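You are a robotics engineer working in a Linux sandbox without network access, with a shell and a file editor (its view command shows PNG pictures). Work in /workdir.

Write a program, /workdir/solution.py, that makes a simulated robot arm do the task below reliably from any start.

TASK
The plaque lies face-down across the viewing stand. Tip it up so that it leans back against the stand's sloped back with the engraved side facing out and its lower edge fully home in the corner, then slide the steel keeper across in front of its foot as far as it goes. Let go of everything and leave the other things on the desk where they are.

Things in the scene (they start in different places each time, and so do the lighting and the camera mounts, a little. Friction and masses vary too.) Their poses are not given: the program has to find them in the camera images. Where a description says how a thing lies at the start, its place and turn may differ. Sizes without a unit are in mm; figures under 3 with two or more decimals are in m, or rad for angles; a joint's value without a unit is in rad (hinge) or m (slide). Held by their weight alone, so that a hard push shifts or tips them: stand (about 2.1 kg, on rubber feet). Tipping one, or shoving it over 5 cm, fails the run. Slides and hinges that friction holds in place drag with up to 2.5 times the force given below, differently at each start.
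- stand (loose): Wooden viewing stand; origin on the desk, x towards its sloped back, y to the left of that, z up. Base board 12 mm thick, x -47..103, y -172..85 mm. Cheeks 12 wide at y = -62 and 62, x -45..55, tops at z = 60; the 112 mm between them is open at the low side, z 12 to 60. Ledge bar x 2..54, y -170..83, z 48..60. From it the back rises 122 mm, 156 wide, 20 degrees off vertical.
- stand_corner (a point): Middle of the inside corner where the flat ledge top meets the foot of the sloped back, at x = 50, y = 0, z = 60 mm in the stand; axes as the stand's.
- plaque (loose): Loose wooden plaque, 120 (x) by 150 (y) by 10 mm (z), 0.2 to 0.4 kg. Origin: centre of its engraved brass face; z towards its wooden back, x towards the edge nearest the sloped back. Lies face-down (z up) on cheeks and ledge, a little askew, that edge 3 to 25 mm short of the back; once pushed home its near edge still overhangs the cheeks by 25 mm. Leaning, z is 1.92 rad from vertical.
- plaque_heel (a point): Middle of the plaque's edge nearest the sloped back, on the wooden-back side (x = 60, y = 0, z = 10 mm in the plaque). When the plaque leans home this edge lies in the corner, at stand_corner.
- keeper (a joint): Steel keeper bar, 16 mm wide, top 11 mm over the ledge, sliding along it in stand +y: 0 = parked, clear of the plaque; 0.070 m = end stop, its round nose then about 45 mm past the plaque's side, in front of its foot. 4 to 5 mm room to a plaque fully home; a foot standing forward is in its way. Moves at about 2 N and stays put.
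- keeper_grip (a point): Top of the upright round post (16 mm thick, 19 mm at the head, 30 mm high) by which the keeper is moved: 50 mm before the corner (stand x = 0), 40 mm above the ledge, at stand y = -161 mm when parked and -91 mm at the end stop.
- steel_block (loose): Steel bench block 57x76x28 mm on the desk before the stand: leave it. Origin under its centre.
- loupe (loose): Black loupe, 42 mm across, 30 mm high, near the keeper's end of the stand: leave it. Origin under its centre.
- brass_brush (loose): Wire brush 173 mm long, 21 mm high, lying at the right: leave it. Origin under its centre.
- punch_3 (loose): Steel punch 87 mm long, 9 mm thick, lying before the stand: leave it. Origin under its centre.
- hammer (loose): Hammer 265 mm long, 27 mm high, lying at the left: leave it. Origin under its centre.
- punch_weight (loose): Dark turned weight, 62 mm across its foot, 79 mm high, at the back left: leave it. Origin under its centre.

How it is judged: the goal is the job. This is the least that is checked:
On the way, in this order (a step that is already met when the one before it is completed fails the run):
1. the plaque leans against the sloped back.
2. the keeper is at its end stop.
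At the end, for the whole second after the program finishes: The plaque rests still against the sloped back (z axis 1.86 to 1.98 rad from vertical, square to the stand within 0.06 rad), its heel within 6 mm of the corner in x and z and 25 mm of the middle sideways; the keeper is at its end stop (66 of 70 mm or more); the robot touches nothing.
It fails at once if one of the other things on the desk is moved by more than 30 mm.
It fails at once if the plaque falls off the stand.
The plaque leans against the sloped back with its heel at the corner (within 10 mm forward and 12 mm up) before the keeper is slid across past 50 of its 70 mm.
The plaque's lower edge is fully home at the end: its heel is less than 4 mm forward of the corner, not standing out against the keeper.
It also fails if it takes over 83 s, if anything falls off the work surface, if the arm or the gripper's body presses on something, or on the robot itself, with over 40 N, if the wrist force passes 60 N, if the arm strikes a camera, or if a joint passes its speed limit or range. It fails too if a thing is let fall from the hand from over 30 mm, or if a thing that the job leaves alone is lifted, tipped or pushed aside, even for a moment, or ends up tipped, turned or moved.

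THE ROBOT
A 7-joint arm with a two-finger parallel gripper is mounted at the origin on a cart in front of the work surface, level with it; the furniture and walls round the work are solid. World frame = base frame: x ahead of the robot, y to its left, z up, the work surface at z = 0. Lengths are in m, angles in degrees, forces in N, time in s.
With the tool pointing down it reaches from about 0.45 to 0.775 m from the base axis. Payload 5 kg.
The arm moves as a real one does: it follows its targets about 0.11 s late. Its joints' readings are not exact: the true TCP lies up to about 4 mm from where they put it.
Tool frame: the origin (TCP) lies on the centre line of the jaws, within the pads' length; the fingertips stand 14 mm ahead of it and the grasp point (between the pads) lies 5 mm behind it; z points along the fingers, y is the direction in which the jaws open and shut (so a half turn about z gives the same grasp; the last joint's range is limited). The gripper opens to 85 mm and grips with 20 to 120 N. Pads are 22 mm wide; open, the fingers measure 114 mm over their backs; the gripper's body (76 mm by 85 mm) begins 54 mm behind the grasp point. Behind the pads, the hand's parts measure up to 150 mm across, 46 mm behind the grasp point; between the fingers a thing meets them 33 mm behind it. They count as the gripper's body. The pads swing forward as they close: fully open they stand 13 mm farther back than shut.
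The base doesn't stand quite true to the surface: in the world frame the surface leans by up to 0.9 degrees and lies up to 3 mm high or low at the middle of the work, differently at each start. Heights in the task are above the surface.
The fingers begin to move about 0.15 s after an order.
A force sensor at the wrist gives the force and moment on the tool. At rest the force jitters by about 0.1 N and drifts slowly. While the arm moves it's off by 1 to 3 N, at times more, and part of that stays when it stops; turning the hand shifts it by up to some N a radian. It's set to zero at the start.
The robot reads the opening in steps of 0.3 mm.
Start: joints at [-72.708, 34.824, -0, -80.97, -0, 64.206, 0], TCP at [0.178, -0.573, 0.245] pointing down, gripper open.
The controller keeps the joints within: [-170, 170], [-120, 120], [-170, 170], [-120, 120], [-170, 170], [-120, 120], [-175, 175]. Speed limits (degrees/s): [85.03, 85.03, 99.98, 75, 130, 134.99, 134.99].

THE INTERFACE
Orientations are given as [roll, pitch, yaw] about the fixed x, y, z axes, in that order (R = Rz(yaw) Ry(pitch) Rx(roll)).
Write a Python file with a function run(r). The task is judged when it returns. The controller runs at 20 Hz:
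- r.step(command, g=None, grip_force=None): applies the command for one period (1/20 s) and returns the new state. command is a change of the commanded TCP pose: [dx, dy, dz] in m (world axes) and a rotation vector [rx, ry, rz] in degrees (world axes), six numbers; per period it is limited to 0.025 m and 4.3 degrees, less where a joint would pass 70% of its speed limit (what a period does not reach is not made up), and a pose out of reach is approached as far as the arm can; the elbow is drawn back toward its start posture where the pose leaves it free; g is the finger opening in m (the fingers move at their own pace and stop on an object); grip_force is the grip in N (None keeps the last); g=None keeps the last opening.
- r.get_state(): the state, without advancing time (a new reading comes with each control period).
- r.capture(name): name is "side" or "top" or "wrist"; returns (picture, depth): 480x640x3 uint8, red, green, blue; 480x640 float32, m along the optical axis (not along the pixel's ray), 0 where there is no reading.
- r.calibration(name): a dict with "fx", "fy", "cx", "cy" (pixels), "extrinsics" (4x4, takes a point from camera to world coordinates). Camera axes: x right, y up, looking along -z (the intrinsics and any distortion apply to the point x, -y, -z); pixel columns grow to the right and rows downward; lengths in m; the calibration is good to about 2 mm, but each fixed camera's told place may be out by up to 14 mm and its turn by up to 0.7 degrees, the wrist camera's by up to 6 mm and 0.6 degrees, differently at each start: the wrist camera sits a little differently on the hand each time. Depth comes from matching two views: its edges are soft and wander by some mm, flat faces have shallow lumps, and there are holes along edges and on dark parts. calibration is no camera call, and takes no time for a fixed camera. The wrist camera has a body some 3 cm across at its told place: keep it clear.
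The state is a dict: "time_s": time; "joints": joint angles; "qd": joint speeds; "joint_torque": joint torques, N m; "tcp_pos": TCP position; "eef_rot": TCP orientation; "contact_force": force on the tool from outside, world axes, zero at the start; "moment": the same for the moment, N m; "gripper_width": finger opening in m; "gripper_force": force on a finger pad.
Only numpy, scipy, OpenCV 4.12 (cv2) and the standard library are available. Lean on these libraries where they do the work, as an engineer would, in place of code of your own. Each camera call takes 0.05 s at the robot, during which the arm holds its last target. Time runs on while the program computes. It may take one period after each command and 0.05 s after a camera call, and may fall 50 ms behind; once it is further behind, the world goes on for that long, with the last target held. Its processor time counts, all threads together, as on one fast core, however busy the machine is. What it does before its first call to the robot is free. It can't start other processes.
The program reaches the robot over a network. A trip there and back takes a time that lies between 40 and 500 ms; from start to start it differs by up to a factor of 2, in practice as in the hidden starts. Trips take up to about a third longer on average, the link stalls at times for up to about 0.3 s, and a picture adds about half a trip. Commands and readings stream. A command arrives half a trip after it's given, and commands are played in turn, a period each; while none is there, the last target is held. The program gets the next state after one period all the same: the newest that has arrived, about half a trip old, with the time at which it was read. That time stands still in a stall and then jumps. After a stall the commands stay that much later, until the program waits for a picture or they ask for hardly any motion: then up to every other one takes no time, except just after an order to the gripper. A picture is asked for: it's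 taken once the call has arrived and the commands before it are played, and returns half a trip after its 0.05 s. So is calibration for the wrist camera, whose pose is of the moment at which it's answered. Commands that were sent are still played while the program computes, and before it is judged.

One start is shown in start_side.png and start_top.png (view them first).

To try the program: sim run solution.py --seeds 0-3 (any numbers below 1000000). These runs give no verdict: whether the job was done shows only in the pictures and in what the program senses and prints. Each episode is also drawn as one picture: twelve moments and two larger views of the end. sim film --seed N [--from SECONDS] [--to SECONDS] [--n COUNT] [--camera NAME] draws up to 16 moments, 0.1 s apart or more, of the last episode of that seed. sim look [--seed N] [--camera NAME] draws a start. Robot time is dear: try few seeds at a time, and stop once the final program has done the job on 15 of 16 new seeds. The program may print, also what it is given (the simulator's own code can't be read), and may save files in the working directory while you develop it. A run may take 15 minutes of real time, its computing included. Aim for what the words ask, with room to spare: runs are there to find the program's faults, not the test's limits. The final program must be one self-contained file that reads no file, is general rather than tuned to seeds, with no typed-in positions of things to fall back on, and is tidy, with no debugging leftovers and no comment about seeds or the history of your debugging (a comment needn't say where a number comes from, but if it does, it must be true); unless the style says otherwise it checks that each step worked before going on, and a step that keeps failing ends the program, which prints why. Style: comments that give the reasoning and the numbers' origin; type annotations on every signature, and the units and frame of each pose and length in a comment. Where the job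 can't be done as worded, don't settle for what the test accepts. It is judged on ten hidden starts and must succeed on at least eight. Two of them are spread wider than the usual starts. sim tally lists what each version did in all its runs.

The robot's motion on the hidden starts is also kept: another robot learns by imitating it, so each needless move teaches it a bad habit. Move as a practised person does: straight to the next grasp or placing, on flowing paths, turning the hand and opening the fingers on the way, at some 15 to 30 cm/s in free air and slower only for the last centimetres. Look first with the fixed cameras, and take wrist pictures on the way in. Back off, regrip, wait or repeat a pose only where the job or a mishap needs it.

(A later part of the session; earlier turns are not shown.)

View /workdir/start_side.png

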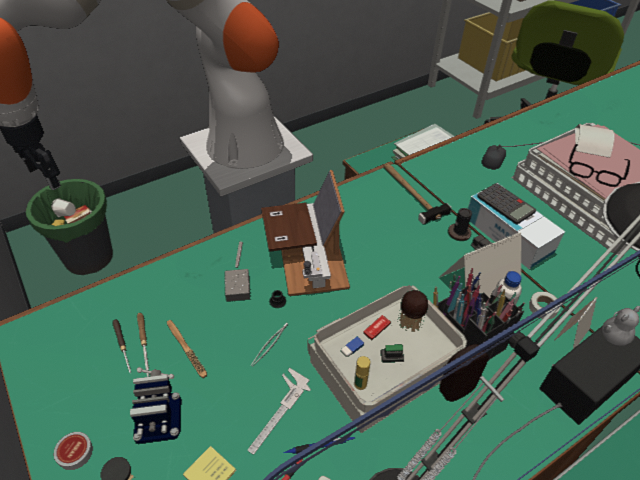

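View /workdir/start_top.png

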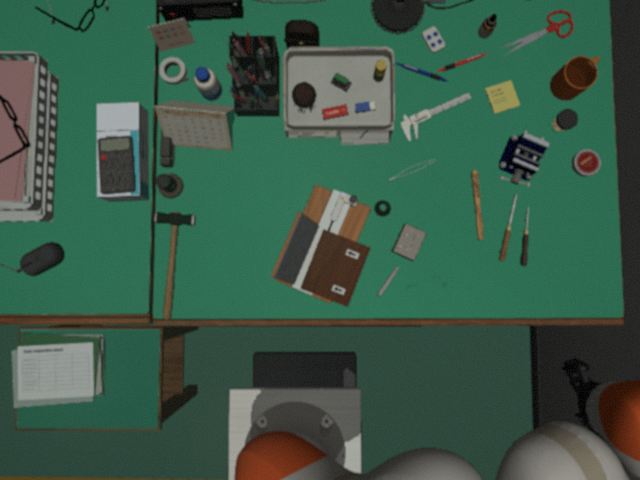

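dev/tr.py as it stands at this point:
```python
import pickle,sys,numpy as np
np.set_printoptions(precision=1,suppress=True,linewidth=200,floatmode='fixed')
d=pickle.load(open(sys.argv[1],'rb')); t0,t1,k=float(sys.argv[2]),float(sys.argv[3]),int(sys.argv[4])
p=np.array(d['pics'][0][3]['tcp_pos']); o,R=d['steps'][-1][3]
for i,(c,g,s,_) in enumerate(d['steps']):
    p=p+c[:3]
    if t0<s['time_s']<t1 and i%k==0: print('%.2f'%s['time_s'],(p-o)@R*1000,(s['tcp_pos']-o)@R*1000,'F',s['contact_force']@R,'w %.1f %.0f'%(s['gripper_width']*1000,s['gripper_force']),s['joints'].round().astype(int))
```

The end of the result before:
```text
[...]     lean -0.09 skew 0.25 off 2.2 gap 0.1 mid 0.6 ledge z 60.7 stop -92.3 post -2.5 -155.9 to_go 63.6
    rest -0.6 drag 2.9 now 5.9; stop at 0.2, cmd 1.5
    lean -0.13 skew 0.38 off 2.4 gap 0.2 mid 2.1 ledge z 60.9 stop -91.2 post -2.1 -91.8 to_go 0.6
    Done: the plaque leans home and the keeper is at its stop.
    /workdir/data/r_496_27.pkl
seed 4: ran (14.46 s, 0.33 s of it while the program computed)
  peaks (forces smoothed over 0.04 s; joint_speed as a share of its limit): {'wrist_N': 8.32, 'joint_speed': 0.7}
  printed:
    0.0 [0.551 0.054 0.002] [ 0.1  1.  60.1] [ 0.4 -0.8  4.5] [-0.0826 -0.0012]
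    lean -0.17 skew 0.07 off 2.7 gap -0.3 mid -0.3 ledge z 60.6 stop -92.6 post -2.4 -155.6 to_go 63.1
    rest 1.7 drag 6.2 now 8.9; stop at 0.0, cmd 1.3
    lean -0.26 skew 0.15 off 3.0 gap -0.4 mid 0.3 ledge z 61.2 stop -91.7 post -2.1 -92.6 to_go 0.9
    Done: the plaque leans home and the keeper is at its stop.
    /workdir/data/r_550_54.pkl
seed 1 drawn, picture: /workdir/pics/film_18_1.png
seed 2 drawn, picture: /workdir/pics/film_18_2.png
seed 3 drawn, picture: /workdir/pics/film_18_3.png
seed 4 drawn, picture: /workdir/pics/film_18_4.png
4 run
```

```bash
cd /workdir; python3 dev/tr.py data/r_550_54.pkl 0 14 2; python3 dev/tr.py data/r_469_-17.pkl 4 12 2 | cut -c1-85
```

View /workdir/pics/film_18_4.png

```text
0.36 [-732.0   10.8  230.5] [-733.3   10.9  230.7] F [-0.0 -0.1  0.1] w 85.5 0 [-73  35   0 -81   0  64   0]
0.46 [-725.6   10.4  229.6] [-733.1   10.8  230.7] F [-0.4  0.0  0.0] w 85.5 0 [-73  35   0 -81   0  64   0]
0.56 [-711.8    9.6  227.5] [-730.3   10.6  230.3] F [-0.9  0.1 -0.3] w 82.9 0 [-73  35   0 -82   0  64  -1]
0.66 [-691.7    8.3  224.6] [-721.5   10.1  228.9] F [-1.7 -0.5  0.5] w 69.7 0 [-73  34   1 -83   1  63  -2]
0.76 [-670.5    7.0  221.5] [-705.9    9.1  226.6] F [-1.2  1.1 -0.1] w 55.4 0 [-74  32   3 -86   1  61  -5]
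0.86 [-649.3    5.7  218.3] [-685.8    7.8  223.7] F [ 0.8 -0.1  0.1] w 40.2 0 [-75  31   4 -89   3  59  -9]
0.96 [-628.1    4.4  215.2] [-664.7    6.5  220.6] F [-0.0 -0.6 -1.8] w 24.1 0 [-75  30   7 -92   4  56 -14]
1.06 [-606.9    3.1  212.1] [-643.5    5.2  217.4] F [ 0.9 -0.1  0.8] w 8.3 0 [-76  28   9 -95   6  54 -19]
1.16 [-585.7    1.8  209.0] [-622.3    3.9  214.3] F [0.5 0.6 1.0] w 0.0 0 [-78  27  11 -98   8  52 -23]
1.26 [-564.6    0.5  205.9] [-601.1    2.6  211.2] F [-0.1 -0.3 -0.8] w 0.0 0 [ -79   26   13 -100    9   51  -28]
1.36 [-543.4   -0.8  202.7] [-579.9    1.3  208.1] F [ 0.9 -0.9 -0.7] w 0.0 0 [ -80   26   15 -103   11   49  -33]
1.46 [-522.2   -2.1  199.6] [-558.7    0.0  205.0] F [ 0.6 -1.5 -1.4] w 0.0 0 [ -81   26   17 -105   13   48  -39]
1.56 [-501.0   -3.4  196.5] [-537.5   -1.3  201.8] F [-0.8 -1.6 -0.9] w 0.0 0 [ -82   25   20 -107   15   46  -44]
1.66 [-479.8   -4.7  193.4] [-516.3   -2.6  198.7] F [-0.4 -0.2  0.3] w 0.0 0 [ -83   25   22 -108   17   45  -49]
1.76 [-458.6   -6.0  190.3] [-495.2   -3.9  195.5] F [-0.2 -2.3 -1.1] w 0.0 0 [ -84   26   24 -110   19   44  -54]
1.86 [-437.4   -7.3  187.1] [-474.0   -5.2  192.4] F [ 1.1 -1.9  0.4] w 0.0 0 [ -84   26   27 -111   21   43  -59]
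1.96 [-416.2   -8.6  184.0] [-452.8   -6.5  189.3] F [-0.4 -1.0  0.6] w 0.0 0 [ -85   27   29 -113   22   42  -64]
2.06 [-395.0   -9.9  180.9] [-431.6   -7.8  186.1] F [ 0.6 -1.8  1.0] w 0.0 0 [ -86   28   31 -114   23   42  -68]
2.16 [-373.8  -11.2  177.8] [-410.4   -9.1  183.0] F [-0.5 -0.4  0.2] w 0.0 0 [ -86   29   33 -114   25   41  -73]
2.26 [-352.6  -12.5  174.6] [-389.2  -10.4  179.9] F [-0.4 -1.6 -0.7] w 0.0 0 [ -86   30   35 -115   25   40  -77]
2.36 [-331.4  -13.8  171.5] [-368.0  -11.7  176.8] F [-0.6 -2.2 -0.7] w 0.0 0 [ -86   32   38 -116   26   39  -81]
2.46 [-310.3  -15.1  168.4] [-346.9  -13.1  173.7] F [-0.2 -2.0  0.8] w 0.0 0 [ -86   34   40 -116   26   39  -85]
2.56 [-289.1  -16.4  165.3] [-325.7  -14.3  170.5] F [-0.5 -1.6 -0.5] w 0.0 0 [ -85   35   41 -116   26   38  -88]
2.66 [-267.9  -17.8  162.2] [-304.5  -15.6  167.4] F [ 0.2 -1.8  0.6] w 0.0 0 [ -85   37   43 -116   25   37  -91]
2.76 [-246.7  -19.1  159.0] [-283.3  -17.0  164.4] F [-0.1 -1.1  0.9] w 0.0 0 [ -83   39   44 -115   25   37  -94]
2.86 [-225.5  -20.4  155.9] [-262.1  -18.3  161.3] F [-0.1 -2.1 -1.0] w 0.0 0 [ -82   41   45 -115   24   37  -97]
2.96 [-204.3  -21.7  152.8] [-241.0  -19.6  158.2] F [ 2.1 -0.3 -0.1] w 0.0 0 [ -80   44   46 -114   24   36 -100]
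3.06 [-183.1  -23.0  149.7] [-219.8  -20.9  155.0] F [ 0.5 -2.3 -1.0] w 0.0 0 [ -78   46   47 -113   23   36 -103]
3.16 [-165.9  -24.0  147.1] [-198.5  -22.2  152.0] F [ 0.4 -2.2  1.0] w 0.0 0 [ -76   48   48 -112   21   36 -105]
3.26 [-155.6  -24.7  145.6] [-178.5  -23.4  149.0] F [ 1.6 -2.7 -0.7] w 0.0 0 [ -74   50   48 -111   20   37 -107]
3.36 [-152.1  -24.9  145.1] [-163.3  -24.2  146.8] F [ 2.4 -2.6  0.6] w 0.0 0 [ -73   51   49 -110   19   37 -109]
3.46 [-152.1  -24.9  145.1] [-155.0  -24.7  145.6] F [ 1.8 -2.9 -0.5] w 0.0 0 [ -72   52   49 -109   19   37 -110]
3.88 [-151.9  -24.4  144.2] [-152.1  -24.9  145.1] F [ 1.1 -1.7  0.1] w 0.0 0 [ -71   52   48 -109   20   37 -112]
3.98 [-150.3  -21.4  137.9] [-152.0  -24.9  145.0] F [ 0.7 -2.1  0.6] w 0.0 0 [ -71   52   48 -109   20   37 -112]
4.08 [-146.3  -15.8  125.3] [-151.4  -23.7  142.4] F [ 0.9 -2.1  0.8] w 0.0 0 [ -71   52   48 -109   20   37 -112]
4.17 [-138.9   -8.7  107.0] [-149.2  -19.9  134.1] F [-0.8 -3.1  1.5] w 0.0 0 [ -71   53   48 -110   21   36 -113]
4.28 [-128.3   -3.1   86.1] [-144.3  -14.1  120.0] F [ 0.6 -2.2 -0.2] w 0.0 0 [ -71   56   48 -110   21   34 -115]
4.38 [-119.4   -1.2   70.8] [-135.9   -7.5  100.7] F [ 0.4 -1.3 -0.3] w 0.0 0 [ -71   59   47 -111   21   32 -117]
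4.47 [-113.0   -1.1   59.8] [-126.0   -3.0   82.1] F [ 1.3 -0.5 -1.7] w 0.0 0 [ -70   62   47 -111   21   29 -119]
4.58 [-105.8   -1.1   48.5] [-117.9   -1.4   68.3] F [ 2.1 -1.1 -0.8] w 0.0 0 [ -69   64   46 -111   21   27 -120]
4.67 [-98.2  -1.1  44.9] [-111.0   -1.2   56.6] F [ 1.2 -2.3 -0.2] w 0.0 0 [ -68   65   46 -110   21   26 -120]
4.78 [-89.7  -1.1  45.4] [-103.5   -1.1   47.7] F [ 0.9 -2.2 -1.2] w 0.0 0 [ -67   67   46 -110   21   25 -121]
4.88 [-83.5  -1.1  46.7] [-95.8  -1.1  45.4] F [ 1.5 -1.8  0.4] w 0.0 0 [ -66   67   46 -110   22   24 -121]
4.97 [-79.4  -1.1  51.6] [-87.9  -1.1  45.8] F [ 1.4 -1.6 -0.3] w 0.0 0 [ -65   67   46 -110   22   23 -120]
5.08 [-76.1  -1.1  59.4] [-82.5  -1.0  48.1] F [ 2.1 -1.2 -2.3] w 0.0 1 [ -65   67   46 -110   22   23 -120]
5.17 [-73.1  -1.1  68.3] [-78.6  -1.1  53.8] F [ 1.0 -1.7 -2.1] w 0.0 1 [ -64   66   47 -110   23   23 -120]
5.28 [-69.9  -1.1  76.8] [-75.4  -1.1  61.9] F [ 0.7 -1.9 -1.5] w 0.0 1 [ -64   65   47 -111   23   23 -119]
5.38 [-65.3  -1.1  85.3] [-72.3  -1.2  70.6] F [ 0.4 -1.0 -1.1] w 0.0 1 [ -64   64   47 -111   24   23 -118]
5.47 [-59.6  -1.1  95.8] [-68.8  -1.3  78.8] F [-0.9 -2.6 -2.3] w 0.0 1 [ -63   63   48 -111   24   23 -118]
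5.58 [-53.5  -1.1 106.0] [-63.8  -1.3  88.2] F [-2.1 -2.2 -0.6] w 0.0 1 [ -63   62   48 -111   25   24 -117]
5.67 [-46.8  -1.1 115.6] [-58.1  -1.3  98.6] F [-2.0 -2.4  0.2] w 0.0 1 [ -62   60   49 -112   26   24 -116]
5.78 [-38.0  -1.1 126.0] [-51.8  -1.3 108.6] F [-2.1 -1.9  0.6] w 0.0 1 [ -62   59   49 -112   26   24 -115]
5.88 [-26.9  -1.1 135.7] [-44.8  -1.3 118.1] F [-3.4 -1.9 -2.1] w 0.0 1 [ -61   58   50 -112   27   24 -114]
5.97 [-14.2  -1.1 143.3] [-35.5  -1.2 127.8] F [-2.5 -3.1 -0.7] w 0.0 1 [ -58   54   48 -112   27   24 -110]
6.08 [ -1.3  -1.1 148.0] [-23.8  -1.1 136.7] F [-0.5 -1.7  1.0] w 0.0 1 [ -52   49   45 -111   27   25 -105]
6.17 [ 10.3  -1.1 150.7] [-11.7  -1.0 143.2] F [ 0.4 -1.9  0.3] w 0.0 0 [ -46   45   42 -110   27   25 -100]
6.28 [ 20.3  -1.1 151.7] [  0.2  -1.0 147.2] F [-0.2 -1.4  0.4] w 0.0 0 [ -41   42   38 -109   25   26  -95]
6.38 [ 26.3  -1.1 151.7] [ 11.7  -1.0 149.7] F [ 2.1 -1.8  0.6] w 0.0 0 [ -35   40   34 -107   24   27  -90]
6.47 [ 32.1  -1.1 151.6] [ 20.3  -0.9 150.7] F [ 1.2 -2.0 -0.0] w 0.0 0 [ -31   39   31 -106   23   28  -87]
6.58 [ 38.1  -1.1 151.4] [ 26.5  -1.0 150.8] F [ 1.5 -1.6 -0.2] w 0.0 0 [ -28   38   29 -105   22   29  -84]
6.67 [ 43.4  -1.1 151.1] [ 32.3  -1.1 150.7] F [ 0.9 -2.0  0.2] w 0.0 0 [ -25   38   28 -104   21   29  -82]
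6.78 [ 43.9  -1.8 151.1] [ 38.1  -1.1 150.5] F [ 1.5 -1.5 -0.5] w 0.0 0 [ -23   38   26 -104   20   30  -80]
6.88 [ 40.8  -7.6 151.0] [ 42.1  -1.1 150.4] F [ 2.7 -1.5  0.1] w 0.0 0 [ -21   38   25 -103   19   30  -79]
6.97 [ 34.6 -19.3 150.9] [ 41.5  -3.5 150.3] F [ 1.9 -1.5  0.3] w 2.3 0 [ -21   38   24 -103   19   31  -79]
7.08 [ 25.2 -36.7 150.8] [ 37.6 -10.9 150.2] F [ 1.4 -0.4  0.2] w 16.9 0 [ -21   38   24 -102   19   32  -79]
7.17 [ 12.9 -59.5 150.6] [ 30.6 -24.2 150.1] F [ 1.5 -0.5  0.2] w 32.1 0 [ -22   39   24 -100   19   33  -80]
7.28 [  0.0 -83.4 150.4] [ 20.4 -43.2 149.9] F [ 1.9 -0.9  0.8] w 44.8 0 [-23  40  23 -98  19  35 -81]
7.38 [ -10.9 -103.8  150.2] [  8.1 -66.2 149.7] F [ 0.2 -1.6 -0.5] w 45.1 0 [-25  42  22 -95  18  37 -83]
7.47 [ -18.7 -118.3  150.1] [ -4.3 -89.1 149.5] F [ 1.3 -2.1  0.9] w 45.1 0 [-26  43  22 -91  18  40 -84]
7.58 [ -23.4 -127.0  150.0] [ -14.4 -107.7  149.3] F [ 0.3 -2.5  1.0] w 45.1 0 [-26  45  21 -88  17  42 -85]
7.67 [ -25.0 -129.9  150.0] [ -21.5 -120.6  149.2] F [ 1.4 -3.0  0.7] w 45.1 0 [-27  46  21 -86  17  43 -85]
7.78 [ -25.0 -129.9  150.0] [ -25.3 -127.6  149.1] F [ 0.4 -3.4  0.2] w 45.1 0 [-27  46  20 -85  17  44 -85]
7.88 [ -25.0 -129.9  150.0] [ -26.3 -129.7  149.1] F [ 1.4 -2.3  0.2] w 45.1 0 [-27  46  20 -85  17  44 -86]
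7.97 [ -25.0 -129.9  150.0] [ -26.5 -129.9  149.1] F [ 1.4 -1.8 -0.0] w 45.1 0 [-27  46  20 -85  17  44 -86]
8.07 [ -25.0 -129.9  150.0] [ -26.5 -129.9  149.1] F [ 1.4 -1.8  0.0] w 45.1 0 [-27  46  20 -85  17  44 -86]
8.18 [ -25.0 -129.9  150.0] [ -26.5 -129.9  149.1] F [ 1.3 -1.7  0.1] w 45.1 0 [-27  46  20 -85  18  44 -86]
8.28 [ -25.0 -129.9  150.0] [ -26.5 -129.9  149.2] F [ 1.5 -1.8  0.1] w 45.1 0 [-27  46  20 -85  18  44 -86]
8.38 [ -25.0 -129.9  150.0] [ -26.5 -129.9  149.1] F [ 1.5 -1.8  0.1] w 45.1 0 [-27  46  20 -85  18  44 -86]
8.47 [ -25.0 -129.9  150.0] [ -26.5 -129.9  149.1] F [ 1.5 -1.8  0.1] w 45.1 0 [-27  46  20 -85  18  44 -86]
8.57 [ -25.0 -129.9  150.0] [ -26.5 -129.9  149.1] F [ 1.4 -1.8  0.1] w 45.1 0 [-27  46  19 -85  18  44 -86]
8.68 [ -25.0 -129.9  150.0] [ -26.5 -129.9  149.1] F [ 1.3 -1.7  0.1] w 45.1 0 [-27  46  19 -85  18  44 -86]
9.02 [ -21.9 -133.4  148.8] [ -26.4 -129.9  149.2] F [ 1.4 -1.8  0.1] w 45.1 0 [-26  46  19 -85  18  44 -86]
9.12 [ -13.4 -142.7  144.2] [ -25.9 -130.9  148.7] F [-0.8 -1.3  0.6] w 45.1 0 [-26  46  19 -84  18  45 -86]
9.22 [  -3.5 -153.0  134.1] [ -21.3 -136.5  146.4] F [-0.8 -1.1  1.2] w 45.1 0 [-24  47  17 -83  17  45 -84]
9.32 [  -0.9 -155.7  124.5] [ -12.2 -146.2  140.3] F [ 1.9 -2.2  1.8] w 45.1 0 [-20  48  14 -79  14  47 -80]
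9.42 [  -0.9 -155.3  114.3] [  -4.2 -153.3  130.6] F [ 4.6 -2.7 -0.0] w 45.1 0 [-17  50  12 -76  12  48 -78]
9.52 [  -0.9 -154.3  103.7] [  -2.2 -155.2  121.1] F [ 1.9 -2.9  0.7] w 45.1 0 [-16  51  12 -76  12  48 -77]
9.62 [  -0.9 -150.9   98.4] [  -2.2 -155.0  110.4] F [ 1.3 -2.4  0.1] w 45.1 0 [-16  52  12 -76  12  47 -77]
9.72 [  -0.9 -142.7   96.9] [  -2.4 -153.4  101.6] F [ 1.4 -2.7 -0.1] w 45.1 0 [-16  52  12 -76  12  46 -78]
9.82 [  -0.9 -135.3   96.9] [  -2.5 -148.0   97.1] F [ 1.0 -2.4 -0.8] w 45.1 0 [-16  52  12 -77  12  45 -78]
9.92 [  -0.9 -127.7   96.9] [  -2.4 -140.9   96.2] F [ 0.9 -7.0  0.9] w 45.1 2 [-16  52  12 -79  12  44 -78]
10.02 [  -0.9 -119.9   96.9] [  -2.4 -133.6   96.2] F [ 1.4 -6.4  0.2] w 45.1 2 [-16  51  12 -80  12  43 -78]
10.12 [  -0.9 -112.0   96.9] [  -2.3 -126.0   96.2] F [ 2.2 -6.0 -0.0] w 45.1 2 [-16  50  12 -82  13  42 -78]
10.22 [  -0.9 -104.0   96.9] [  -2.3 -118.2   96.2] F [ 3.4 -6.1  0.8] w 45.1 2 [-16  49  12 -83  13  41 -78]
10.32 [ -0.9 -95.7  96.9] [  -2.3 -110.3   96.2] F [ 2.9 -6.2 -0.4] w 45.1 2 [-16  49  12 -85  13  41 -78]
10.42 [ -0.9 -87.3  96.9] [  -2.2 -102.1   96.2] F [ 3.6 -5.8 -0.0] w 45.1 2 [-16  48  12 -86  13  40 -78]
10.52 [ -0.9 -83.6  96.9] [ -2.2 -93.8  96.2] F [ 3.8 -6.3 -0.4] w 45.1 2 [-16  47  13 -88  13  39 -78]
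10.62 [ -0.9 -83.6  96.9] [ -2.2 -86.8  96.3] F [ 3.9 -4.7  0.5] w 45.1 2 [-16  47  13 -89  14  38 -78]
10.72 [ -0.9 -83.6  96.9] [ -2.2 -84.4  96.3] F [ 4.1 -5.7  0.4] w 45.1 2 [-16  46  13 -90  14  38 -78]
10.82 [ -0.9 -82.8  96.9] [ -2.2 -84.0  96.2] F [ 4.4 -5.9  0.7] w 45.1 2 [-16  46  13 -90  14  38 -78]
10.92 [ -0.9 -82.6  96.9] [ -2.2 -83.7  96.3] F [ 4.7 -5.9  0.8] w 45.1 2 [-16  46  13 -90  14  38 -78]
11.02 [ -0.9 -82.0  96.9] [ -2.2 -83.2  96.3] F [ 4.7 -5.8  1.0] w 45.1 2 [-16  46  13 -90  14  38 -78]
11.12 [ -0.9 -81.7  96.9] [ -2.2 -82.9  96.3] F [ 4.6 -5.9  1.1] w 45.1 2 [-16  46  13 -90  14  38 -78]
11.22 [ -0.9 -81.2  96.9] [ -2.1 -82.3  96.3] F [ 4.6 -5.8  1.1] w 45.1 2 [-15  46  13 -90  14  38 -78]
11.32 [ -0.9 -80.8  96.9] [ -2.2 -82.0  96.3] F [ 4.6 -5.9  0.8] w 45.1 2 [-15  46  13 -90  14  38 -78]
11.42 [ -0.9 -80.3  96.9] [ -2.2 -81.5  96.2] F [ 4.6 -5.7  1.0] w 45.1 2 [-15  46  13 -90  14  38 -78]
11.52 [ -0.9 -79.9  96.9] [ -2.1 -81.1  96.3] F [ 4.8 -5.9  0.9] w 45.1 2 [-15  46  13 -90  14  38 -78]
11.62 [ -0.9 -79.5  96.9] [ -2.2 -80.7  96.3] F [ 4.7 -5.7  0.9] w 45.1 2 [-15  46  13 -90  14  38 -78]
11.72 [ -0.9 -79.0  96.9] [ -2.2 -80.2  96.3] F [ 4.9 -5.9  0.9] w 45.1 2 [-15  46  13 -90  14  37 -78]
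11.82 [ -0.9 -78.7  96.9] [ -2.2 -79.8  96.3] F [ 4.8 -6.2  0.9] w 45.1 2 [-15  46  13 -91  14  37 -78]
11.92 [ -0.9 -78.3  96.9] [ -2.1 -79.5  96.3] F [ 5.1 -8.9  0.5] w 45.1 4 [-15  46  13 -91  14  37 -78]
12.02 [ -0.9 -82.2  97.8] [ -2.2 -79.3  96.4] F [ 4.2 -9.5  0.5] w 45.1 4 [-15  46  13 -91  14  37 -78]
12.12 [ -0.9 -87.9 101.4] [ -2.3 -79.8  96.4] F [ 2.2 -1.7 -0.5] w 45.1 0 [-15  46  13 -91  14  37 -78]
12.22 [ -0.9 -90.3 112.7] [ -2.4 -84.2  98.1] F [ 1.3 -2.0 -0.5] w 45.1 0 [-15  46  12 -90  14  38 -78]
12.32 [ -1.1 -92.0 128.1] [ -2.4 -88.1 103.6] F [ 1.5 -1.4 -1.4] w 45.1 0 [-15  46  12 -89  14  39 -78]
12.42 [ -7.8 -94.0 144.1] [ -2.5 -90.5 116.5] F [ 0.8 -1.8 -0.1] w 45.1 0 [-15  45  12 -88  14  41 -77]
12.52 [-17.2 -95.1 155.0] [ -4.5 -92.5 131.8] F [ 2.4 -2.1  0.1] w 45.1 0 [-15  44  12 -88  14  42 -77]
12.62 [-22.8 -95.5 160.2] [-12.1 -94.3 146.2] F [ 1.7 -1.9  1.4] w 45.1 0 [-16  42  12 -88  14  44 -77]
12.72 [-23.5 -95.6 160.9] [-20.2 -95.4 155.4] F [ 0.7 -1.5  1.3] w 45.1 0 [-17  41  12 -88  14  45 -78]
12.82 [-23.5 -95.6 160.9] [-24.2 -95.7 159.3] F [ 0.8 -2.0  0.9] w 45.1 0 [-17  41  12 -88  14  45 -78]
4.06 [-127.5   -0.8   90.1] [-136.8  -16.4  118.8] F [-0.2 -0.2  0.2] w 0.0 0 [ -79  
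4.16 [-120.3    3.2   73.5] [-130.7   -5.2   98.4] F [-0.8  4.0 -0.0] w 0.0 0 [ -79  
4.26 [-114.9    3.7   62.2] [-123.2    1.4   80.1] F [ 0.8  1.1 -1.0] w 0.0 0 [ -78  
4.36 [-107.8    3.7   50.3] [-117.1    3.3   66.7] F [-0.8  2.0 -0.2] w 0.0 0 [ -77  
4.46 [-99.7   3.7  44.9] [-110.6    3.6   55.0] F [-0.2  1.7 -0.2] w 0.0 0 [ -77   62
4.56 [-91.5   3.7  45.3] [-102.8    3.7   47.1] F [ 0.4  0.9 -1.7] w 0.0 0 [ -76   63
4.66 [-84.5   3.7  46.3] [-94.8   3.7  45.4] F [-0.1  1.0  0.4] w 0.0 0 [ -75   64   
4.76 [-80.2   3.7  50.6] [-87.2   3.7  46.0] F [ 0.9  0.8 -0.1] w 0.0 0 [ -74   64   
4.86 [-76.7   3.7  58.1] [-82.0   3.7  48.9] F [ 0.1  0.6 -2.8] w 0.0 1 [ -74   63   
4.96 [-73.6   3.7  67.0] [-78.2   3.7  55.2] F [-0.7  1.4 -2.5] w 0.0 1 [ -73   62   
5.06 [-70.3   3.7  75.7] [-74.9   3.7  63.5] F [-0.7  1.1 -1.9] w 0.0 1 [ -73   61   
5.16 [-65.9   3.7  84.2] [-71.8   3.5  72.2] F [-2.3  0.3 -1.0] w 0.0 1 [ -73   60   
5.26 [-60.1   3.7  94.8] [-67.8   3.5  80.7] F [-2.2 -0.2 -1.1] w 0.0 1 [ -73   59   
5.36 [-54.0   3.7 105.1] [-62.6   3.4  90.6] F [-4.2  1.2 -0.7] w 0.0 1 [ -73   58   
5.46 [-47.3   3.7 114.9] [-56.6   3.5 101.0] F [-3.8  1.1 -0.2] w 0.0 1 [ -72   56   
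5.56 [-38.6   3.7 125.3] [-50.1   3.5 111.0] F [-2.8  2.1  0.1] w 0.0 1 [ -72   55   
5.66 [-27.4   3.7 135.3] [-42.5   3.5 120.8] F [-4.9  1.3 -2.2] w 0.0 1 [ -71   53   
5.76 [-14.7   3.7 143.0] [-32.3   3.5 130.9] F [-3.3 -0.3  1.4] w 0.0 1 [ -68   49   
5.86 [ -1.5   3.7 148.0] [-20.0   3.6 139.5] F [-3.8  0.5  1.4] w 0.0 1 [ -64   45   
5.96 [ 10.1   3.7 150.7] [ -6.8   3.6 145.6] F [-0.4  2.0  1.1] w 0.0 0 [ -59   41   
6.06 [ 20.1   3.7 151.7] [  5.3   3.7 149.2] F [-0.7  1.6  2.3] w 0.0 0 [ -54   38   
6.16 [ 26.1   3.7 151.7] [ 16.3   3.7 151.2] F [2.0 1.0 1.0] w 0.0 0 [ -49   36   36 
6.26 [ 32.0   3.7 151.6] [ 23.6   3.8 151.6] F [-0.4  0.6  0.6] w 0.0 0 [ -46   35   
6.36 [ 38.0   3.7 151.5] [ 29.6   3.7 151.6] F [0.5 1.7 0.2] w 0.0 0 [ -43   35   33 
6.46 [ 43.4   3.7 151.2] [ 35.6   3.7 151.5] F [0.5 1.0 0.5] w 0.0 0 [ -41   34   32 
6.56 [ 44.0   2.9 151.1] [ 41.2   3.7 151.3] F [1.4 0.3 0.0] w 0.0 0 [ -39   34   30 
6.66 [ 40.8  -3.1 151.0] [ 43.8   3.3 151.2] F [1.0 2.0 0.1] w 0.0 0 [ -38   34   30 
6.76 [ 34.6 -15.3 150.9] [ 42.1  -0.8 151.1] F [1.3 1.6 0.2] w 7.2 0 [ -38   34   29 
6.86 [ 25.1 -33.4 150.8] [ 37.1 -10.6 151.0] F [1.2 1.7 0.7] w 22.1 0 [ -38   34   29
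6.96 [ 12.9 -57.0 150.6] [ 29.0 -26.4 150.9] F [1.1 2.1 0.5] w 37.0 0 [ -38   35   28
7.06 [  0.2 -81.6 150.4] [ 17.9 -47.9 150.8] F [0.7 1.6 0.1] w 45.1 0 [ -39   36   27
7.16 [ -10.8 -102.8  150.2] [  5.4 -72.1 150.6] F [ 0.5 -0.3  1.1] w 45.1 0 [ -40   3
7.26 [ -18.7 -117.9  150.1] [ -6.4 -94.6 150.4] F [-1.0 -0.4  0.9] w 45.1 0 [ -40   3
7.36 [ -23.4 -127.0  150.0] [ -15.6 -112.0  150.2] F [-0.3  0.3  0.5] w 45.1 0 [-41  
7.46 [ -25.0 -130.0  150.0] [ -21.5 -123.3  150.0] F [-0.6 -0.6  0.1] w 45.1 0 [-41  
7.56 [ -25.0 -130.0  150.0] [ -24.3 -128.7  150.0] F [-0.2 -0.1  0.3] w 45.1 0 [-41  
7.82 [ -24.2 -130.9  149.8] [ -24.9 -130.0  150.0] F [0.2 1.1 0.2] w 45.1 0 [-40  41 
7.92 [ -18.7 -137.9  147.3] [ -24.7 -130.6  149.8] F [-1.6  2.2  0.3] w 45.1 0 [-40  
8.02 [  -9.1 -149.4  140.6] [ -21.3 -135.4  148.0] F [-1.7  2.3  1.2] w 45.1 0 [-38  
8.12 [  -2.0 -157.8  129.5] [ -13.2 -145.1  142.9] F [0.1 0.6 2.5] w 45.1 0 [-34  42 
8.22 [  -1.1 -158.7  120.8] [  -4.6 -154.7  133.8] F [ 2.3 -0.3  0.5] w 45.1 0 [-31  
8.32 [  -1.1 -158.1  109.8] [  -1.2 -158.0  124.3] F [1.5 0.7 0.6] w 45.1 0 [-29  45 
8.42 [  -1.1 -156.9  100.7] [  -1.0 -158.2  114.1] F [0.2 0.2 0.3] w 45.1 0 [-29  46 
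8.52 [  -1.1 -151.3   96.4] [  -1.0 -157.2  104.2] F [-0.1  0.4 -0.7] w 45.1 0 [-29  
8.62 [  -1.1 -143.6   96.0] [  -1.3 -153.6   98.3] F [-0.2  0.2 -1.5] w 45.1 0 [-29  
8.72 [  -1.1 -136.2   96.0] [  -1.2 -146.5   96.2] F [ 0.4  0.7 -0.8] w 45.1 0 [-29  
8.82 [  -1.1 -128.7   96.0] [  -1.2 -139.6   96.1] F [ 0.0 -4.3  0.3] w 45.1 2 [-29  
8.92 [  -1.1 -121.1   96.0] [  -1.2 -132.2   96.2] F [ 0.2 -3.7 -0.0] w 45.1 2 [-29  
9.02 [  -1.1 -113.3   96.0] [  -1.2 -124.6   96.2] F [-0.3 -3.4  0.3] w 45.1 2 [-29  
9.12 [  -1.1 -105.4   96.0] [  -1.2 -116.9   96.2] F [-0.2 -4.1  0.5] w 45.1 2 [-29  
9.22 [ -1.1 -97.3  96.0] [  -1.2 -109.0   96.2] F [-0.0 -4.2 -0.6] w 45.1 2 [-29  43 
9.32 [ -1.1 -89.0  96.0] [  -1.2 -101.0   96.2] F [-0.6 -4.0  0.3] w 45.1 2 [ -29   4
9.42 [ -1.1 -82.2  96.0] [ -1.3 -92.8  96.1] F [-0.5 -3.5  0.5] w 45.1 2 [ -29   42  
9.52 [ -1.1 -81.2  96.0] [ -1.2 -85.3  96.1] F [-1.4 -2.6  0.1] w 45.1 2 [ -29   41  
9.62 [ -1.1 -81.2  96.0] [ -1.2 -82.2  96.1] F [-0.8 -3.0  0.3] w 45.1 2 [ -29   41  
9.72 [ -1.1 -80.6  96.0] [ -1.2 -81.8  96.1] F [-0.1 -3.8  0.8] w 45.1 2 [ -29   41  
9.82 [ -1.1 -80.2  96.0] [ -1.2 -81.3  96.2] F [-0.3 -3.4  0.5] w 45.1 2 [ -29   41  
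9.92 [ -1.1 -79.7  96.0] [ -1.3 -80.8  96.1] F [-0.4 -3.6  0.7] w 45.1 2 [ -29   41  
10.02 [ -1.1 -79.2  96.0] [ -1.2 -80.4  96.2] F [-0.2 -3.4  0.9] w 45.1 2 [ -29   41 
10.12 [ -1.1 -78.7  96.0] [ -1.2 -79.9  96.1] F [-0.3 -3.6  0.7] w 45.1 2 [ -29   41 
10.22 [ -1.1 -78.3  96.0] [ -1.2 -79.4  96.2] F [-0.3 -3.6  0.8] w 45.1 2 [ -29   41 
10.32 [ -1.1 -77.8  96.0] [ -1.2 -78.9  96.1] F [-0.2 -3.6  0.5] w 45.1 2 [ -29   41 
10.42 [ -1.1 -77.3  96.0] [ -1.2 -78.5  96.2] F [-0.3 -3.4  0.9] w 45.1 2 [ -29   41 
10.52 [ -1.1 -76.9  96.0] [ -1.2 -78.0  96.1] F [-0.2 -3.6  0.6] w 45.1 2 [ -29   41 
10.62 [ -1.1 -76.4  96.0] [ -1.3 -77.6  96.1] F [-0.3 -3.6  0.7] w 45.1 2 [ -29   41 
10.72 [ -1.1 -76.0  96.0] [ -1.2 -77.3  96.2] F [ 0.1 -6.6  0.2] w 45.1 4 [ -29   41 
10.82 [ -1.1 -79.9  97.0] [ -1.3 -77.2  96.3] F [ 0.2 -8.1 -0.6] w 45.1 5 [ -29   40 
10.92 [ -1.1 -85.6 100.6] [ -1.2 -78.5  96.7] F [0.2 2.4 0.0] w 45.1 0 [ -29   41   1
11.02 [ -1.1 -88.0 112.2] [ -1.1 -83.6  99.4] F [ 0.2  0.6 -0.9] w 45.1 0 [ -29   41 
11.12 [ -1.4 -89.8 127.6] [ -1.2 -86.8 107.5] F [ 0.0  1.9 -1.3] w 45.1 0 [ -29   40 
11.22 [ -8.5 -91.8 143.5] [ -1.4 -89.1 121.8] F [1.3 1.1 0.6] w 45.1 0 [ -29   39   1
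11.32 [-18.4 -92.9 154.3] [ -5.6 -91.0 137.2] F [1.1 1.6 0.8] w 45.1 0 [ -29   37   1
11.42 [-24.2 -93.3 159.4] [-14.6 -92.6 150.0] F [0.3 0.4 1.8] w 45.1 0 [ -30   36   1
11.52 [-25.0 -93.3 160.0] [-21.9 -93.3 157.3] F [-0.9  0.7  0.9] w 45.1 0 [ -31   35 
11.62 [-25.0 -93.3 160.0] [-24.7 -93.4 159.7] F [0.0 1.0 0.3] w 45.1 0 [ -31   35   1
```

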